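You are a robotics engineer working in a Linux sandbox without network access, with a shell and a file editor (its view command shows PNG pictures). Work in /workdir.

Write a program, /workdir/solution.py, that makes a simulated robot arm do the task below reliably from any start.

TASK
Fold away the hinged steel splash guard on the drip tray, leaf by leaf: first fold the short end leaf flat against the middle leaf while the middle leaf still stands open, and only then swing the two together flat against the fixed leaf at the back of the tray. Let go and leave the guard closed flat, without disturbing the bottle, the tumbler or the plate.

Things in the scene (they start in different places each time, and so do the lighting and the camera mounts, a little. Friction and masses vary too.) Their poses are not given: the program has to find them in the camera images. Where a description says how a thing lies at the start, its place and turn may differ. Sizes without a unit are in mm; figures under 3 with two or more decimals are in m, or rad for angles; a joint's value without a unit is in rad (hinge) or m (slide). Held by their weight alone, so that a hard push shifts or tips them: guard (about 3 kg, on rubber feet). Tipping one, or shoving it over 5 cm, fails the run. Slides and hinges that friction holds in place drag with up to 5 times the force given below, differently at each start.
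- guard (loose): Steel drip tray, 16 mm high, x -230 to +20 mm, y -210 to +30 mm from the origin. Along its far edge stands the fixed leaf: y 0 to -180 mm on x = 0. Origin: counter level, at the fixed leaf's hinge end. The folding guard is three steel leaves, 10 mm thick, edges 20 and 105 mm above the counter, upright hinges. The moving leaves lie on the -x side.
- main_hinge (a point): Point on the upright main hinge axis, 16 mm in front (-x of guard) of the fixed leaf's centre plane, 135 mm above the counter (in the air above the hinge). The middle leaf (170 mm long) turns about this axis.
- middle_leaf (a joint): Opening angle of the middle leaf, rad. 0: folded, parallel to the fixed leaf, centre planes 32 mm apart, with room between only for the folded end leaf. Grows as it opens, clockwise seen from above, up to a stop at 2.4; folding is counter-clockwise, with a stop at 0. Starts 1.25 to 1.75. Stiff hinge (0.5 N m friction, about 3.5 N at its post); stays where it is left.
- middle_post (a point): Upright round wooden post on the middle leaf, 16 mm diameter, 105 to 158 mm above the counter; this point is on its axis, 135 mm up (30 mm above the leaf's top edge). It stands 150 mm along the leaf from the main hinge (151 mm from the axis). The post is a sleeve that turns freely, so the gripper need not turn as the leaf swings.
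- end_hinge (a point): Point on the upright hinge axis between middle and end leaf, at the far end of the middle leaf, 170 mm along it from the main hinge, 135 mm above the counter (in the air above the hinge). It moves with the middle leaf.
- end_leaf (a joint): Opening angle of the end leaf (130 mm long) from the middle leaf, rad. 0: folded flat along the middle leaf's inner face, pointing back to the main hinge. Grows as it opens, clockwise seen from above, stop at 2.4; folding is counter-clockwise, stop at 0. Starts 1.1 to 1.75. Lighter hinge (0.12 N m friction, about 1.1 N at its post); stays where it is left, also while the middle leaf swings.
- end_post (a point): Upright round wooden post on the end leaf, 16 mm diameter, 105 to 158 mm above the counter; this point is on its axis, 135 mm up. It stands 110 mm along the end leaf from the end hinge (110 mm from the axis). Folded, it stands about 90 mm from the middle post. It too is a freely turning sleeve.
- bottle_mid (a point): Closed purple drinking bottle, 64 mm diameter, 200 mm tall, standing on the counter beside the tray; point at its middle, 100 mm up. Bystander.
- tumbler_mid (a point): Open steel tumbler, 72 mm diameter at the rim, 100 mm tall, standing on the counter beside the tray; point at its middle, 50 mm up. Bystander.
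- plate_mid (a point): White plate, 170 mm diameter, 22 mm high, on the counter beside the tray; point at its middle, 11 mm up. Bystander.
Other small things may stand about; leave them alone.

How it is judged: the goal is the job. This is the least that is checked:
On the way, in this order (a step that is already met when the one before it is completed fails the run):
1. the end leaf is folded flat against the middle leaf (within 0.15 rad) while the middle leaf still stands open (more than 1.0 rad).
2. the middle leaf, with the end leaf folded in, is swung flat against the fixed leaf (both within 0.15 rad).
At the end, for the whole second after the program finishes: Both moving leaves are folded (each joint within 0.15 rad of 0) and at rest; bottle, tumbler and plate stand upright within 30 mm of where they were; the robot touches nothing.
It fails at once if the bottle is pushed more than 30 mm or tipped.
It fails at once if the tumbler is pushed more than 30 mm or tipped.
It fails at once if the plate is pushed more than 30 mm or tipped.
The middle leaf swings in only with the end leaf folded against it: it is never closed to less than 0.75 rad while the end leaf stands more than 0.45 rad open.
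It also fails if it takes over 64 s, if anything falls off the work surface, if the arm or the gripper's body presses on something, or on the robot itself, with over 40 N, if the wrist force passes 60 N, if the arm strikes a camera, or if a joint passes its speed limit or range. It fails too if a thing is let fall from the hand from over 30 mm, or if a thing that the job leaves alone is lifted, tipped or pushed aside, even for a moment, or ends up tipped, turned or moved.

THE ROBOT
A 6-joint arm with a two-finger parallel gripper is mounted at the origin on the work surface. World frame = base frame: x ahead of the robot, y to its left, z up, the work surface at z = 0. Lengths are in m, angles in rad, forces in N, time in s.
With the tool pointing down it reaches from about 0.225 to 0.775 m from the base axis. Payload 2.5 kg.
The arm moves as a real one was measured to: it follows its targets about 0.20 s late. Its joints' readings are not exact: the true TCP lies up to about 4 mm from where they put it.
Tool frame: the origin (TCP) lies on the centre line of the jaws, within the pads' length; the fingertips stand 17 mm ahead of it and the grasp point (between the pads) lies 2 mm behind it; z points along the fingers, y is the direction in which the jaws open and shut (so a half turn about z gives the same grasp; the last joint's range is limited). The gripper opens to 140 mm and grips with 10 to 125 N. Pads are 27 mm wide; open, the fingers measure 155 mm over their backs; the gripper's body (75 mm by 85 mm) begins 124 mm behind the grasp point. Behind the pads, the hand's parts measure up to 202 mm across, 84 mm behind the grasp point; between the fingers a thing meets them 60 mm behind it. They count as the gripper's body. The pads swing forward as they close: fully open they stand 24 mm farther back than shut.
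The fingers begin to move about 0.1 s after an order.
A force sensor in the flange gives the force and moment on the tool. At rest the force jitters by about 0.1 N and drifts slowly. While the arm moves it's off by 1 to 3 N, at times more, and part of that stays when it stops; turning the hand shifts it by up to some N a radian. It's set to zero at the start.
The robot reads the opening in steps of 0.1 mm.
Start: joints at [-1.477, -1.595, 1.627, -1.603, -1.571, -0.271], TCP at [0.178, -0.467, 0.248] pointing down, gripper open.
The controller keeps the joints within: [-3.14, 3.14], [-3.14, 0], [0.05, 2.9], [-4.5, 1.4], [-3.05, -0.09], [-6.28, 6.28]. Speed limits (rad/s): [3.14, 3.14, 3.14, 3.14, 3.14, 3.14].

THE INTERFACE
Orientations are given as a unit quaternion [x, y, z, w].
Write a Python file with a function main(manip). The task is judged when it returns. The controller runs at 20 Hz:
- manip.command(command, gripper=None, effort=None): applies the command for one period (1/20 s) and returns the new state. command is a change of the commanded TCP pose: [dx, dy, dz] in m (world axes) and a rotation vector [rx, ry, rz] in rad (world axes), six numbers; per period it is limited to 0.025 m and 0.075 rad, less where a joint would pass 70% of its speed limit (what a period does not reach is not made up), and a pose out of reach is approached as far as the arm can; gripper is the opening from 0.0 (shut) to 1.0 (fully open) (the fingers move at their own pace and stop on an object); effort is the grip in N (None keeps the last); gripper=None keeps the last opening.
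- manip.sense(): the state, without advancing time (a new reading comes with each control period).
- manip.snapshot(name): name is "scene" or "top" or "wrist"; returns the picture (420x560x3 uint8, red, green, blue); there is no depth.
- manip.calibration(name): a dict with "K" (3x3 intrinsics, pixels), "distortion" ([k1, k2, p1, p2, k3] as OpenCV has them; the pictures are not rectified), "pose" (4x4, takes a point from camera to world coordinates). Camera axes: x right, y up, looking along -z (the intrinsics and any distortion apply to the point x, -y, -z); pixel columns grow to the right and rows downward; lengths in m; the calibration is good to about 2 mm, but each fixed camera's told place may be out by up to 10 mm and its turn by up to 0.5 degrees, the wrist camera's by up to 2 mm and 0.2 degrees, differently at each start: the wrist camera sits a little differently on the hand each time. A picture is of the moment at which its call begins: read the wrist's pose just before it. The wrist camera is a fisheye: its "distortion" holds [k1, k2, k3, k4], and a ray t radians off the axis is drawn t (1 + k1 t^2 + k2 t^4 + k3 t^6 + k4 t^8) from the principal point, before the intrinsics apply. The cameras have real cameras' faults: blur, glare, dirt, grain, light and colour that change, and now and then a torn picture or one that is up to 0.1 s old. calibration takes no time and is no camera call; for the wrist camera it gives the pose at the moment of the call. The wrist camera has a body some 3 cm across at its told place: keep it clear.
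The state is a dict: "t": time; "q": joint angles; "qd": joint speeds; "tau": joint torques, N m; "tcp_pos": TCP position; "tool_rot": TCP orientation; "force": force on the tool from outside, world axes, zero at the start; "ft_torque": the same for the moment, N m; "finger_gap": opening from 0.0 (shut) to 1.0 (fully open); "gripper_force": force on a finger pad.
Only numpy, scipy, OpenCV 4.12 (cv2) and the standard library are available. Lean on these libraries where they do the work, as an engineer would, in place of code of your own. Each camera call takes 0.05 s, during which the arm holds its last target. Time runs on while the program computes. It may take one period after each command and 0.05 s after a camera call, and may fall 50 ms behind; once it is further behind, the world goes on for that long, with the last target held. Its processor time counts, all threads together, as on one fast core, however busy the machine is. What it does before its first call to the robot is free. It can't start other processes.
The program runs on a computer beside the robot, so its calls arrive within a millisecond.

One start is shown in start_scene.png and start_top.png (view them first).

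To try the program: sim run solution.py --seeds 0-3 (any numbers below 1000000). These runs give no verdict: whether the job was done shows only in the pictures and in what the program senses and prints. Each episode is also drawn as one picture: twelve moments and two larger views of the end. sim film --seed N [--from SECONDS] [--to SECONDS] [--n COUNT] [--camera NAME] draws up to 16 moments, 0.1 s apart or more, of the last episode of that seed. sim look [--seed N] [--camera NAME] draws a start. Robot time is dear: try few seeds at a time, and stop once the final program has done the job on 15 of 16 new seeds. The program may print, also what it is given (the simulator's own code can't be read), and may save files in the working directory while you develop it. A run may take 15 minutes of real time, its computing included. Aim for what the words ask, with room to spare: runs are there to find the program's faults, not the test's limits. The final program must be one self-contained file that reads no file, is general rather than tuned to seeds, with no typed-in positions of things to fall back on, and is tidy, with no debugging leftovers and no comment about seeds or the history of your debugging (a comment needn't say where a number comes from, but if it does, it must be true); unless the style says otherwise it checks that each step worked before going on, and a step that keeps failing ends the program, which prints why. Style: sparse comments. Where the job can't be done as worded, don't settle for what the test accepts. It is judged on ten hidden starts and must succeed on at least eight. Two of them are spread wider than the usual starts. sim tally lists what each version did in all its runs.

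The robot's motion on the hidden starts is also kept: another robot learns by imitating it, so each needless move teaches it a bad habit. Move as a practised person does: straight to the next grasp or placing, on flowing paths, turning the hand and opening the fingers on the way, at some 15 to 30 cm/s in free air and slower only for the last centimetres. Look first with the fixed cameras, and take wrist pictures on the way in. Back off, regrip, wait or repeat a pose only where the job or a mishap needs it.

View /workdir/start_scene.png

View /workdir/start_top.png

```bash
cd /workdir; ls -la; sim --help; nproc; python3 -c "import cv2,scipy,numpy;print(cv2.__version__,scipy.__version__,numpy.__version__)"
```

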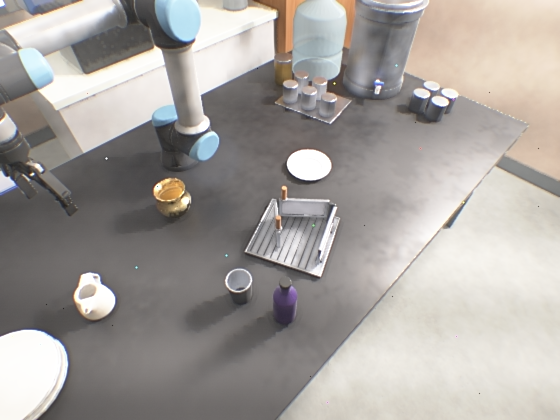

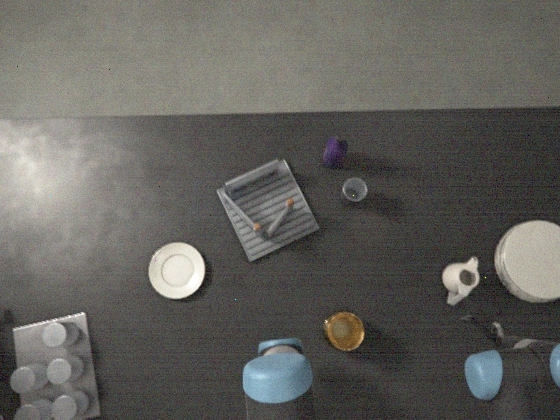

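```text
total 716
drwxr-xr-x  3 agent agent   4096 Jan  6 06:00 .
drwxr-xr-x 23 root  root    4096 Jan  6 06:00 ..
drwxr-xr-x  2 agent agent   4096 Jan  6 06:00 pics
-rw-r--r--  1 agent agent 252776 Jan  1  1970 start_scene.png
-rw-r--r--  1 agent agent 463792 Jan  1  1970 start_top.png
usage: sim [-h] {run,look,film,tally} ...

positional arguments:
  {run,look,film,tally}

options:
  -h, --help            show this help message and exit
4
4.12.0 1.16.1 2.3.5
```

```bash
cd /workdir; ls pics; sim run --help; sim look --help; sim film --help; mkdir -p d
cat > grab.py <<'E'
import numpy as np, pickle, cv2, glob
def main(manip):
    out={}
    s=manip.sense(); out['s']=s
    for n in ('scene','top','wrist'):
        out[n]=(manip.calibration(n),[manip.snapshot(n) for _ in range(3)])
    k=len(glob.glob('/workdir/d/g*.pkl'))
    np.set_printoptions(precision=4,suppress=True)
    print(s)
    for n in ('scene','top','wrist'): print(n,out[n][0])
    pickle.dump(out,open('/workdir/d/g%03d.pkl'%k,'wb'))
E
sim run grab.py --seeds 0; ls d pics
```

```text
usage: sim run [-h] [--seeds SEEDS] [--film] program

positional arguments:
  program

options:
  -h, --help     show this help message and exit
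  --seeds SEEDS
  --film
usage: sim look [-h] [--seed SEED] [--camera CAMERA]

options:
  -h, --help       show this help message and exit
  --seed SEED
  --camera CAMERA
usage: sim film [-h] [--seed SEED] [--from START] [--to STOP] [--n N]
                [--camera CAMERA]

options:
  -h, --help       show this help message and exit
  --seed SEED
  --from START
  --to STOP
  --n N
  --camera CAMERA
seed 0: ran (1.75 s)
  peaks (forces smoothed over 0.04 s; joint_speed as a share of its limit): {'wrist_N': 0.03, 'joint_speed': 0.0}
  printed:
    {'t': 0.0, 'q': array([-1.4773, -1.5945,  1.6272, -1.6035, -1.5708, -0.2713]), 'qd': array([ 0.0013, -0.0004, -0.0019, -0.0012, -0.0013, -0.0003]), 'tau': array([  0.0185, -22.3761, -23.7169,  -2.671 ,   0.0046,   0.0093]), 'tcp_pos': array([ 0.1784, -0.4671,  0.2482]), 'tool_rot': array([ 0.8236, -0.5671, -0.    ,  0.    ]), 'force': array([0., 0., 0.]), 'ft_torque': array([-0.0001, -0.001 ,  0.0006]), 'gripper_force': 0.0, 'finger_gap': 1.0004285714285712}
    scene {'K': array([[341.3462,   0.    , 278.5113],
           [  0.    , 340.9262, 211.2325],
           [  0.    ,   0.    ,   1.    ]]), 'distortion': array([-0.0535,  0.0622,  0.    ,  0.0009, -0.0204]), 'pose': array([[ 0.7259, -0.5399,  0.4262,  1.0118],
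           [ 0.6878,  0.568 , -0.452 , -0.4658],
           [ 0.002 ,  0.6212,  0.7836,  0.9697],
           [ 0.    ,  0.    ,  0.    ,  1.    ]])}
    top {'K': array([[445.4625,   0.    , 277.575 ],
           [  0.    , 445.4625, 215.7125],
           [  0.    ,   0.    ,   1.    ]]), 'distortion': array([-0.0003,  0.    ,  0.    ,  0.    ,  0.    ]), 'pose': array([[-0.026 ,  0.9777, -0.2085,  0.2834],
           [-0.9997, -0.0259,  0.0029,  0.0221],
           [-0.0026,  0.2085,  0.978 ,  1.3838],
           [ 0.    ,  0.    ,  0.    ,  1.    ]])}
    wrist {'K': array([[133.4375,   0.    , 280.375 ],
           [  0.    , 133.175 , 207.4437],
           [  0.    ,   0.    ,   1.    ]]), 'distortion': array([ 0.1013, -0.0175,  0.    ,  0.    ]), 'pose': array([[-0.9341,  0.3488,  0.0765,  0.1902],
           [-0.3571, -0.913 , -0.1971, -0.5384],
           [ 0.0011, -0.2115,  0.9774,  0.4554],
           [ 0.    ,  0.    ,  0.    ,  1.    ]])}
1 run
d:
g000.pkl

pics:
```

```bash
cd /workdir; sim run grab.py --seeds 1-11 | grep -A3 -E "^seed|top" | grep -vE "peaks|printed|'t'" | head -40; ls d pics; sim look --seed 1
cat > mont.py <<'E'
import pickle,glob,cv2,numpy as np
fs=sorted(glob.glob('d/g*.pkl'))
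for n in ('scene','top'):
    ims=[pickle.load(open(f,'rb'))[n][1][0][:,:,::-1] for f in fs[:12]]
    cv2.imwrite(f'm_{n}.png',np.vstack([np.hstack(ims[i:i+3]) for i in range(0,12,3)]))
E
python3 mont.py
```

View /workdir/m_top.png

View /workdir/m_scene.png

```text
seed 1: ran (1.75 s)
--
    top {'K': array([[445.4625,   0.    , 277.575 ],
           [  0.    , 445.4625, 215.7125],
           [  0.    ,   0.    ,   1.    ]]), 'distortion': array([-0.0003,  0.    ,  0.    ,  0.    ,  0.    ]), 'pose': array([[-0.0374,  0.9758, -0.2155,  0.2609],
           [-0.9992, -0.0391, -0.0039,  0.0342],
--
seed 2: ran (1.82 s, 0.07 s of it while the program computed)
--
    top {'K': array([[445.4625,   0.    , 277.575 ],
           [  0.    , 445.4625, 215.7125],
           [  0.    ,   0.    ,   1.    ]]), 'distortion': array([-0.0003,  0.    ,  0.    ,  0.    ,  0.    ]), 'pose': array([[-0.0899,  0.9727, -0.2138,  0.2758],
           [-0.9959, -0.0875,  0.0206,  0.0493],
--
seed 3: ran (1.75 s)
--
    top {'K': array([[445.4625,   0.    , 277.575 ],
           [  0.    , 445.4625, 215.7125],
           [  0.    ,   0.    ,   1.    ]]), 'distortion': array([-0.0003,  0.    ,  0.    ,  0.    ,  0.    ]), 'pose': array([[ 0.0232,  0.9824, -0.1856,  0.2884],
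           [-0.9997,  0.0224, -0.0063,  0.0327],
--
seed 4: ran (1.75 s)
--
    top {'K': array([[445.4625,   0.    , 277.575 ],
           [  0.    , 445.4625, 215.7125],
           [  0.    ,   0.    ,   1.    ]]), 'distortion': array([-0.0003,  0.    ,  0.    ,  0.    ,  0.    ]), 'pose': array([[ 0.0754,  0.9735, -0.2159,  0.2628],
           [-0.9971,  0.0743, -0.0133,  0.0205],
--
seed 5: ran (1.75 s)
--
    top {'K': array([[445.4625,   0.    , 277.575 ],
           [  0.    , 445.4625, 215.7125],
           [  0.    ,   0.    ,   1.    ]]), 'distortion': array([-0.0003,  0.    ,  0.    ,  0.    ,  0.    ]), 'pose': array([[-0.0978,  0.9736, -0.2061,  0.2729],
           [-0.9952, -0.0963,  0.0174,  0.0448],
--
seed 6: ran (1.75 s)
--
    top {'K': array([[445.4625,   0.    , 277.575 ],
           [  0.    , 445.4625, 215.7125],
           [  0.    ,   0.    ,   1.    ]]), 'distortion': array([-0.0003,  0.    ,  0.    ,  0.    ,  0.    ]), 'pose': array([[ 0.0141,  0.9804, -0.1966,  0.2983],
d:
g000.pkl
g001.pkl
g002.pkl
g003.pkl
g004.pkl
g005.pkl
g006.pkl
g007.pkl
g008.pkl
g009.pkl
g010.pkl

pics:
picture: /workdir/pics/look_1.png
Traceback (most recent call last):
  File "/workdir/mont.py", line 5, in <module>
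    cv2.imwrite(f'm_{n}.png',np.vstack([np.hstack(ims[i:i+3]) for i in range(0,12,3)]))
                             ~~~~~~~~~^^^^^^^^^^^^^^^^^^^^^^^^^^^^^^^^^^^^^^^^^^^^^^^^
ValueError: all the input array dimensions except for the concatenation axis must match exactly, but along dimension 1, the array at index 0 has size 1680 and the array at index 3 has size 1120
```

```text
The path /workdir/m_top.png does not exist. Please provide a valid path.
```

```text
The path /workdir/m_scene.png does not exist. Please provide a valid path.
```

```bash
cd /workdir; ls -la d; cat > mont.py <<'E'
import pickle,glob,cv2,numpy as np
fs=sorted(glob.glob('d/g*.pkl'))
for n in ('scene','top'):
    ims=[pickle.load(open(f,'rb'))[n][1][0][:,:,::-1] for f in fs[:12]]
    while len(ims)<12: ims.append(ims[0]*0)
    cv2.imwrite(f'm_{n}.png',np.vstack([np.hstack(ims[i:i+3]) for i in range(0,12,3)]))
E
python3 mont.py
```

View /workdir/m_top.png

View /workdir/m_scene.png

View /workdir/pics/look_1.png

```text
total 68252
drwxr-xr-x 2 agent agent    4096 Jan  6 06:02 .
drwxr-xr-x 4 agent agent    4096 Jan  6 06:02 ..
-rw-r--r-- 1 agent agent 6352654 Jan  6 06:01 g000.pkl
-rw-r--r-- 1 agent agent 6352654 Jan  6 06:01 g001.pkl
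-rw-r--r-- 1 agent agent 6352654 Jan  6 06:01 g002.pkl
-rw-r--r-- 1 agent agent 6352654 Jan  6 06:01 g003.pkl
-rw-r--r-- 1 agent agent 6352654 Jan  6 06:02 g004.pkl
-rw-r--r-- 1 agent agent 6352654 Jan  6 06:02 g005.pkl
-rw-r--r-- 1 agent agent 6352654 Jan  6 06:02 g006.pkl
-rw-r--r-- 1 agent agent 6352654 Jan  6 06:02 g007.pkl
-rw-r--r-- 1 agent agent 6352654 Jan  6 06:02 g008.pkl
-rw-r--r-- 1 agent agent 6352654 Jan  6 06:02 g009.pkl
-rw-r--r-- 1 agent agent 6352654 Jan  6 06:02 g010.pkl
```

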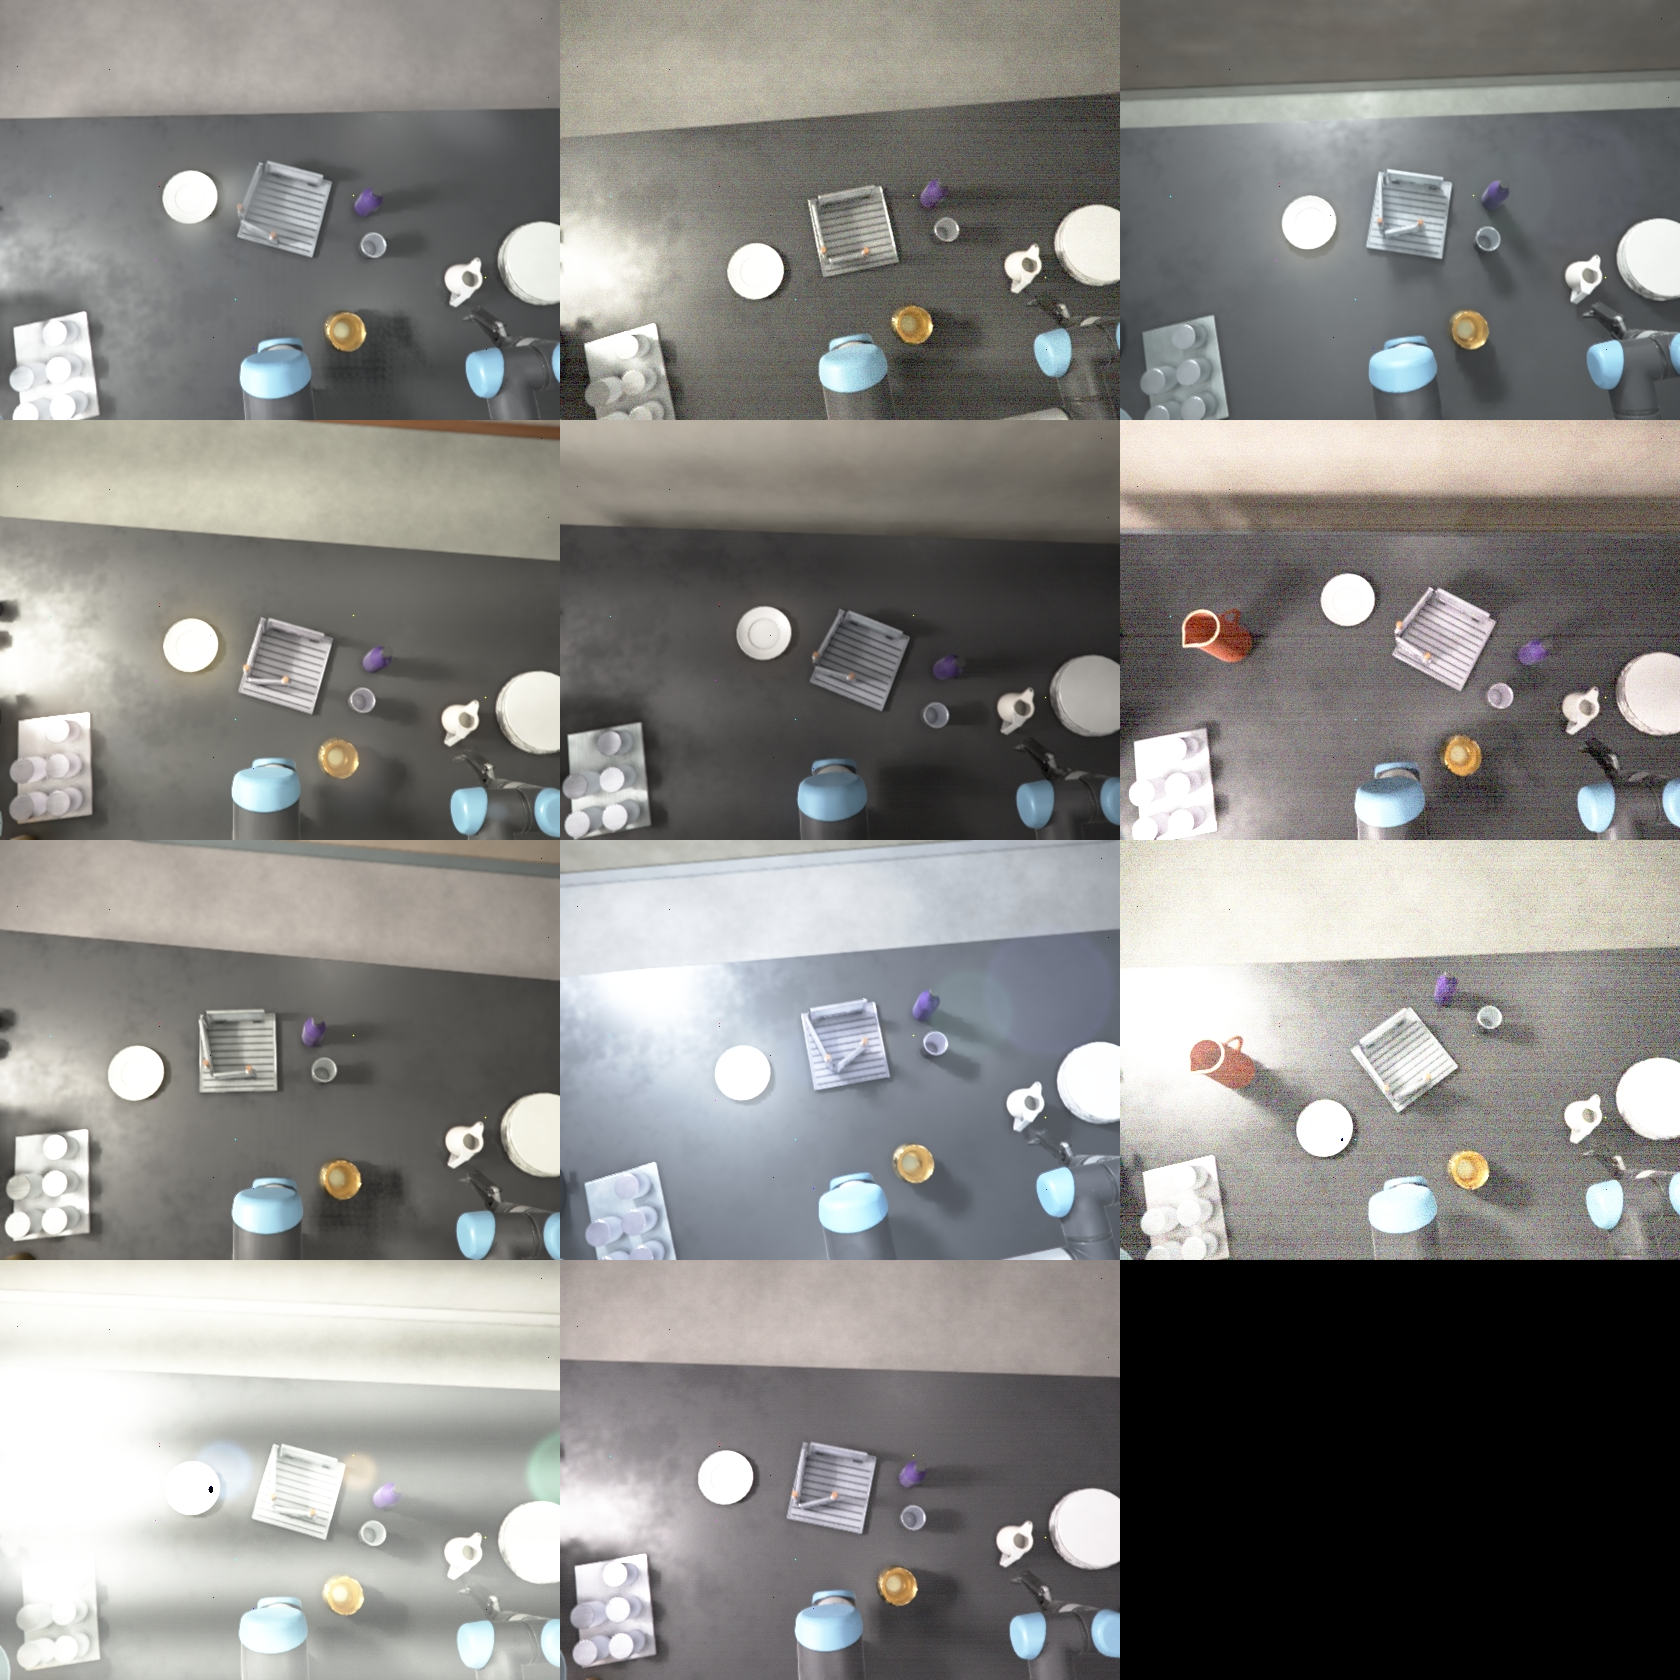

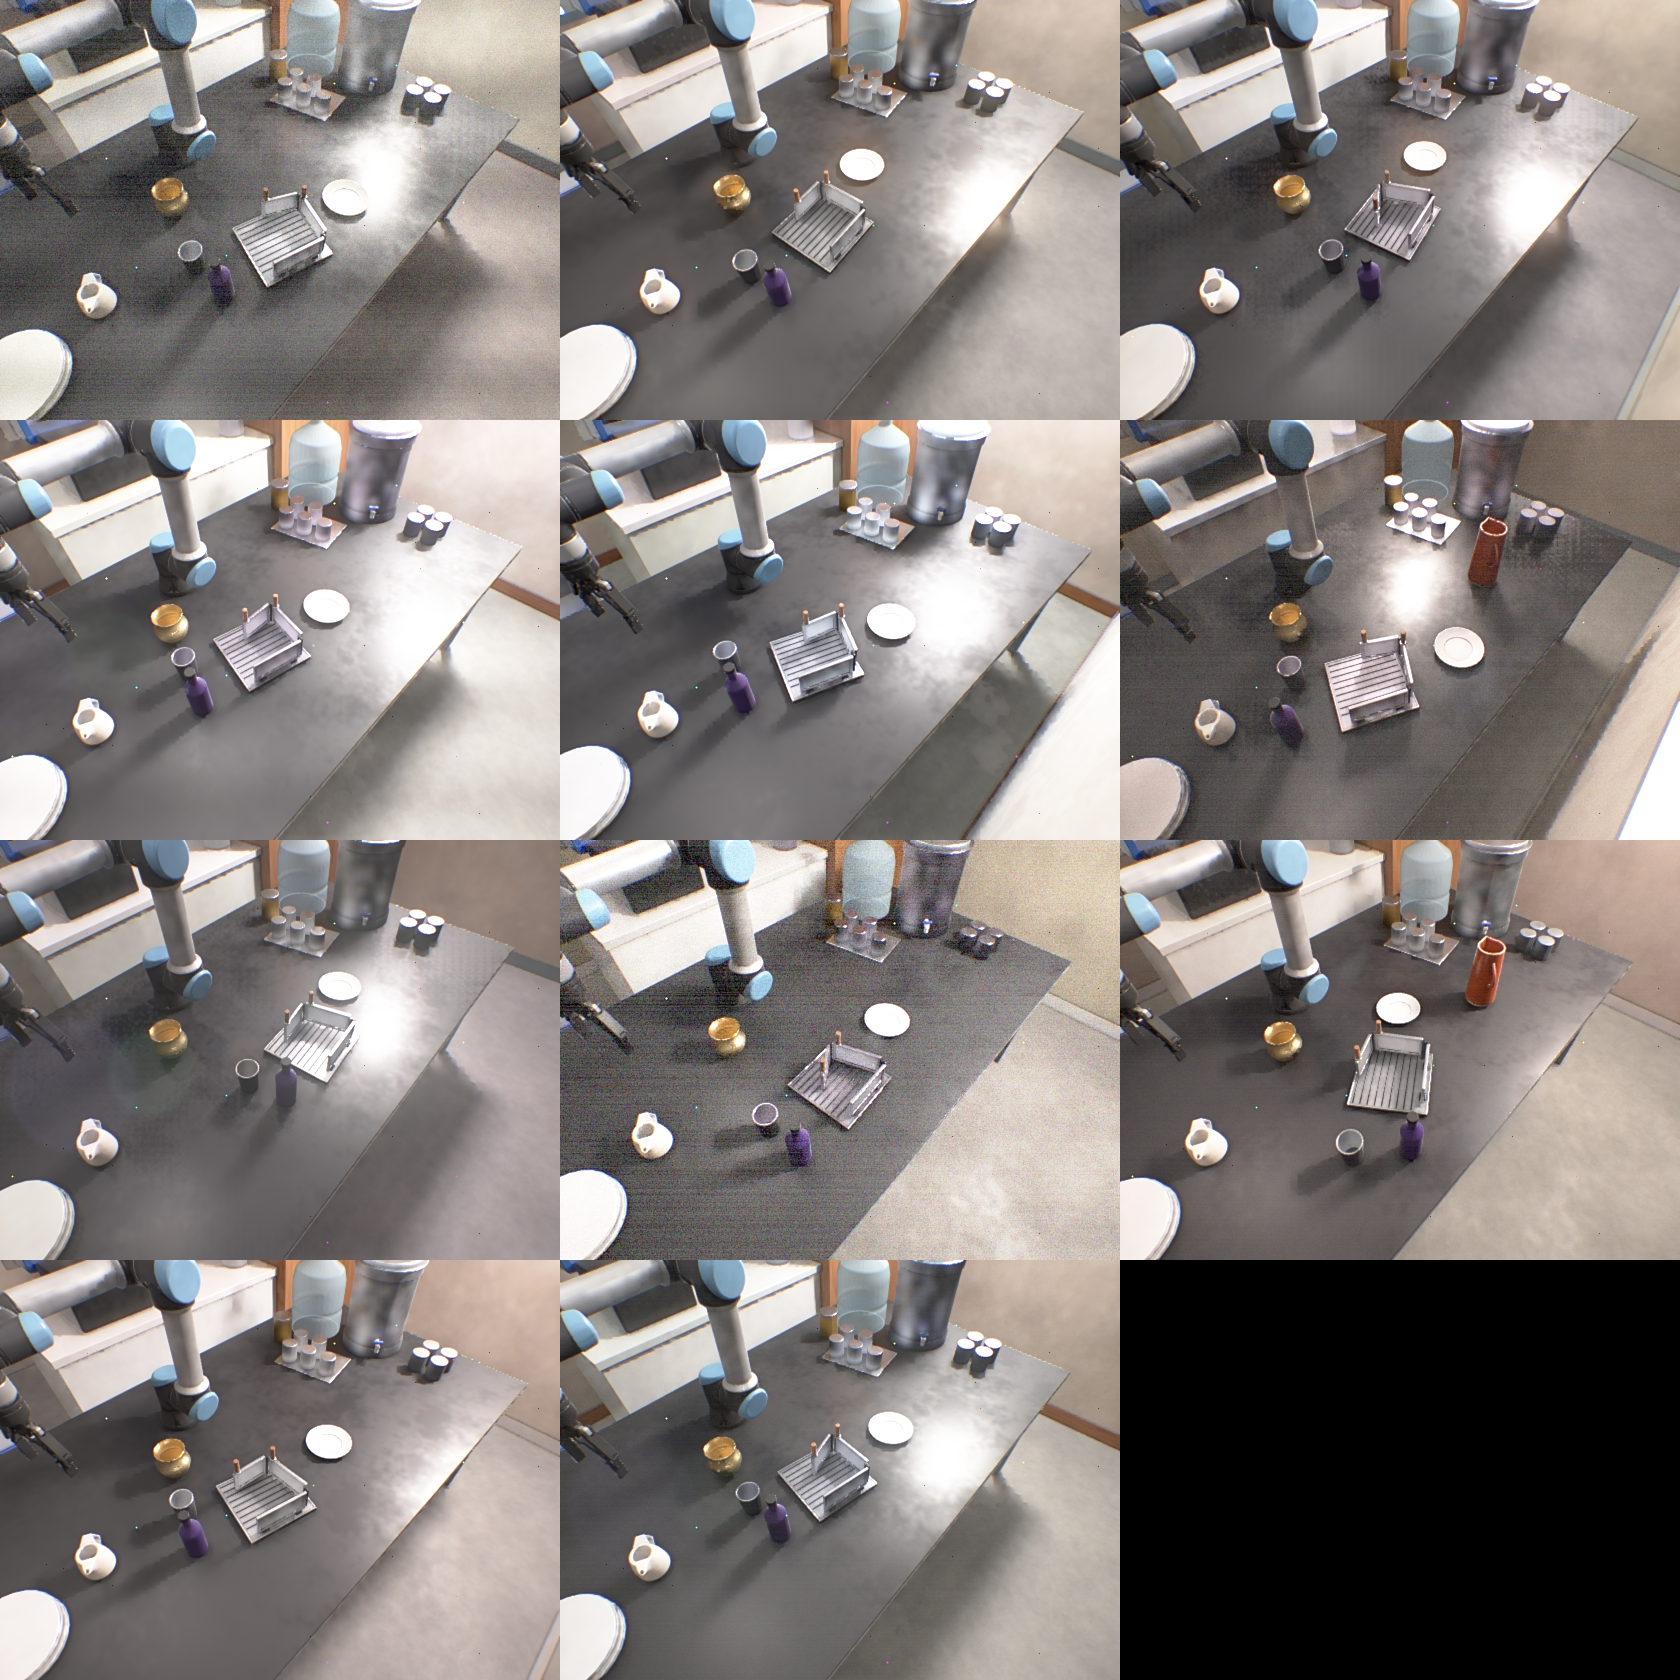

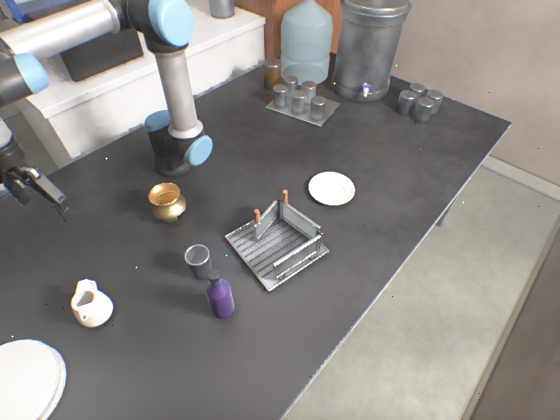

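```bash
cd /workdir; cat > mont.py <<'E'
import pickle,glob,cv2,numpy as np
fs=sorted(glob.glob('d/g*.pkl'))
rows=[]
for i in (0,2,6,8):
    d=pickle.load(open(fs[i],'rb'))
    r=[]
    for n,(x,y) in (('scene',(210,160)),('top',(210,145))):
        im=np.mean(d[n][1],0).astype(np.uint8)[y:y+135,x:x+140,::-1]
        r.append(cv2.resize(im,None,fx=4,fy=4,interpolation=cv2.INTER_CUBIC))
    rows.append(np.vstack(r))
cv2.imwrite('z.png',np.hstack(rows))
cv2.imwrite('w.png',d['wrist'][1][0][:,:,::-1])
E
python3 mont.py
```

View /workdir/z.png

View /workdir/w.png

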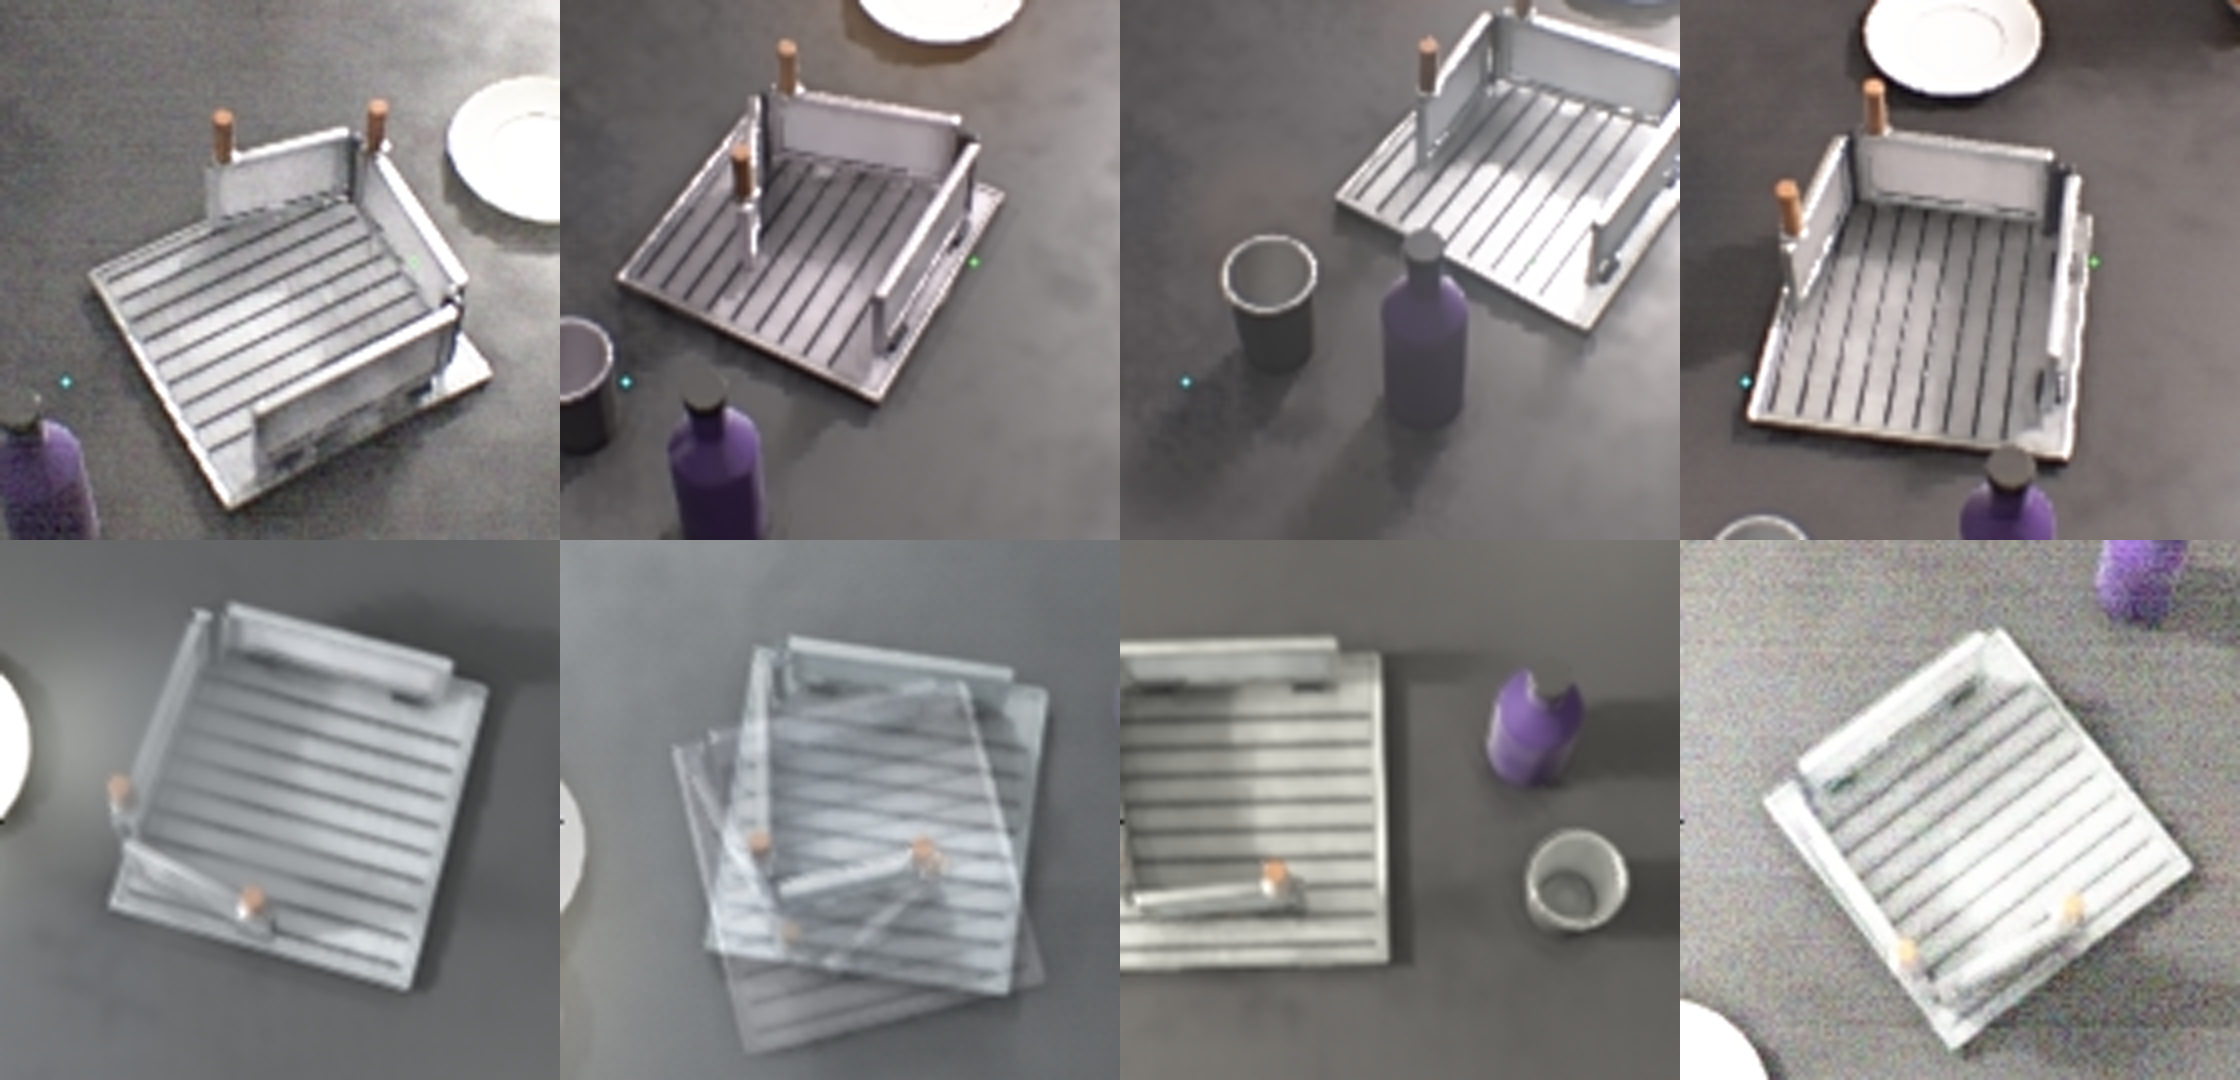

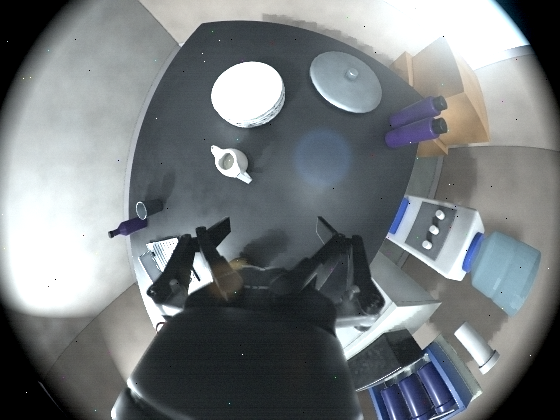

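```bash
cd /workdir; rm d/g002.pkl; cat > v0.py <<'E'
import pickle,glob,cv2,numpy as np,time
from scipy.spatial.transform import Rotation as Ro
def project(cal,P,fish=False):
    T=cal['pose']; c=(P-T[:3,3])@T[:3,:3]*[1,-1,-1]
    k=cal['distortion'];K=cal['K']
    if fish:
        r=np.hypot(c[...,0],c[...,1])+1e-9;t=np.arctan2(r,c[...,2]);t2=t*t
        s=t*(1+t2*(k[0]+t2*(k[1]+t2*(k[2]+t2*k[3]))))/r
        x,y=c[...,0]*s,c[...,1]*s
    else:
        x,y=c[...,0]/c[...,2],c[...,1]/c[...,2];r2=x*x+y*y
        s=1+r2*(k[0]+r2*(k[1]+r2*k[4]))
        x,y=x*s+2*k[2]*x*y+k[3]*(r2+2*x*x),y*s+k[2]*(r2+2*y*y)+2*k[3]*x*y
    return np.stack([K[0,0]*x+K[0,2],K[1,1]*y+K[1,2]],-1)
def rect(im,cal,xs,ys,z,pose=(0,0,0),fish=False):
    X,Y=np.meshgrid(xs,ys);c,s=np.cos(pose[2]),np.sin(pose[2])
    uv=project(cal,np.stack([pose[0]+c*X-s*Y,pose[1]+s*X+c*Y,X*0+z],-1),fish).astype(np.float32)
    return cv2.remap(im,uv,None,cv2.INTER_CUBIC,borderMode=cv2.BORDER_REPLICATE)
def find(im,cal):
    st=.004;xs=np.arange(.1,1.0,st);ys=np.arange(-.55,.55,st)
    g=cv2.GaussianBlur(rect(im.mean(2).astype(np.float32),cal,xs,ys,.016),(0,0),.8)
    gx=cv2.Sobel(g,-1,1,0)/8;gy=cv2.Sobel(g,-1,0,1)/8;m=np.hypot(gx,gy)+5;gx/=m;gy/=m
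    best=(-1,)
    u=np.arange(-48,49)*st;X,Y=np.meshgrid(u,u)
    for yaw in np.arange(-.78,.79,.02):
        c,s=np.cos(yaw),np.sin(yaw);lx=c*X+s*Y;ly=-s*X+c*Y
        t=(np.clip((.125-abs(lx))/st+.5,0,1)*np.clip((.12-abs(ly))/st+.5,0,1)).astype(np.float32)
        r=cv2.filter2D(gx,-1,cv2.Sobel(t,-1,1,0))+cv2.filter2D(gy,-1,cv2.Sobel(t,-1,0,1))
        _,v,_,(i,j)=cv2.minMaxLoc(r)
        if v>best[0]:best=(v/1,xs[i]+c*.105-s*.09,ys[j]+s*.105+c*.09,yaw)
    return best
if __name__=='__main__':
    R=[]
    for f in sorted(glob.glob('d/g*.pkl')):
        d=pickle.load(open(f,'rb'));r=[]
        for n in('top','scene'):
            im=np.median(d[n][1],0).astype(np.uint8);b=find(im,d[n][0]);print(f,n,np.round(b,3))
            r.append(rect(im,d[n][0],np.arange(-.27,.08,.001),np.arange(.08,-.34,-.001),.016,b[1:]))
        R.append(np.vstack(r))
    cv2.imwrite('z.png',np.vstack([np.hstack(R[:5]),np.hstack(R[5:10])])[:,:,::-1])
E
python3 v0.py
```

View /workdir/z.png

```text
d/g000.pkl top [ 1.069598e+03  7.260000e-01  5.500000e-02 -2.800000e-01]
d/g000.pkl scene [ 8.74285e+02  6.55000e-01  6.50000e-02 -3.00000e-01]
d/g001.pkl top [1.176698e+03 6.270000e-01 7.800000e-02 1.000000e-01]
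d/g001.pkl scene [9.03301e+02 6.09000e-01 8.40000e-02 1.20000e-01]
d/g003.pkl top [ 1.484595e+03  6.060000e-01  7.100000e-02 -2.200000e-01]
d/g003.pkl scene [ 8.96616e+02  5.97000e-01  7.70000e-02 -2.00000e-01]
d/g004.pkl top [ 1.114073e+03  6.340000e-01 -1.500000e-02 -3.600000e-01]
d/g004.pkl scene [ 1.074348e+03  6.410000e-01 -1.600000e-02 -3.400000e-01]
d/g005.pkl top [ 9.26273e+02  7.23000e-01 -1.11000e-01 -4.80000e-01]
d/g005.pkl scene [ 1.128399e+03  7.110000e-01 -9.500000e-02 -4.800000e-01]
d/g006.pkl top [1.230392e+03 6.790000e-01 2.780000e-01 1.400000e-01]
d/g006.pkl scene [9.30039e+02 6.55000e-01 2.82000e-01 1.40000e-01]
d/g007.pkl top [1.272154e+03 7.130000e-01 9.600000e-02 8.000000e-02]
d/g007.pkl scene [1.066805e+03 6.950000e-01 9.000000e-02 1.000000e-01]
d/g008.pkl top [1.303383e+03 6.160000e-01 1.440000e-01 6.000000e-01]
d/g008.pkl scene [9.27879e+02 5.97000e-01 1.44000e-01 6.20000e-01]
d/g009.pkl top [ 1.23729e+03  6.47000e-01  3.20000e-02 -2.40000e-01]
d/g009.pkl scene [ 1.143571e+03  6.460000e-01  3.100000e-02 -2.200000e-01]
d/g010.pkl top [ 1.517602e+03  6.350000e-01  1.040000e-01 -1.800000e-01]
d/g010.pkl scene [ 9.40654e+02  6.34000e-01  1.14000e-01 -1.60000e-01]
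```

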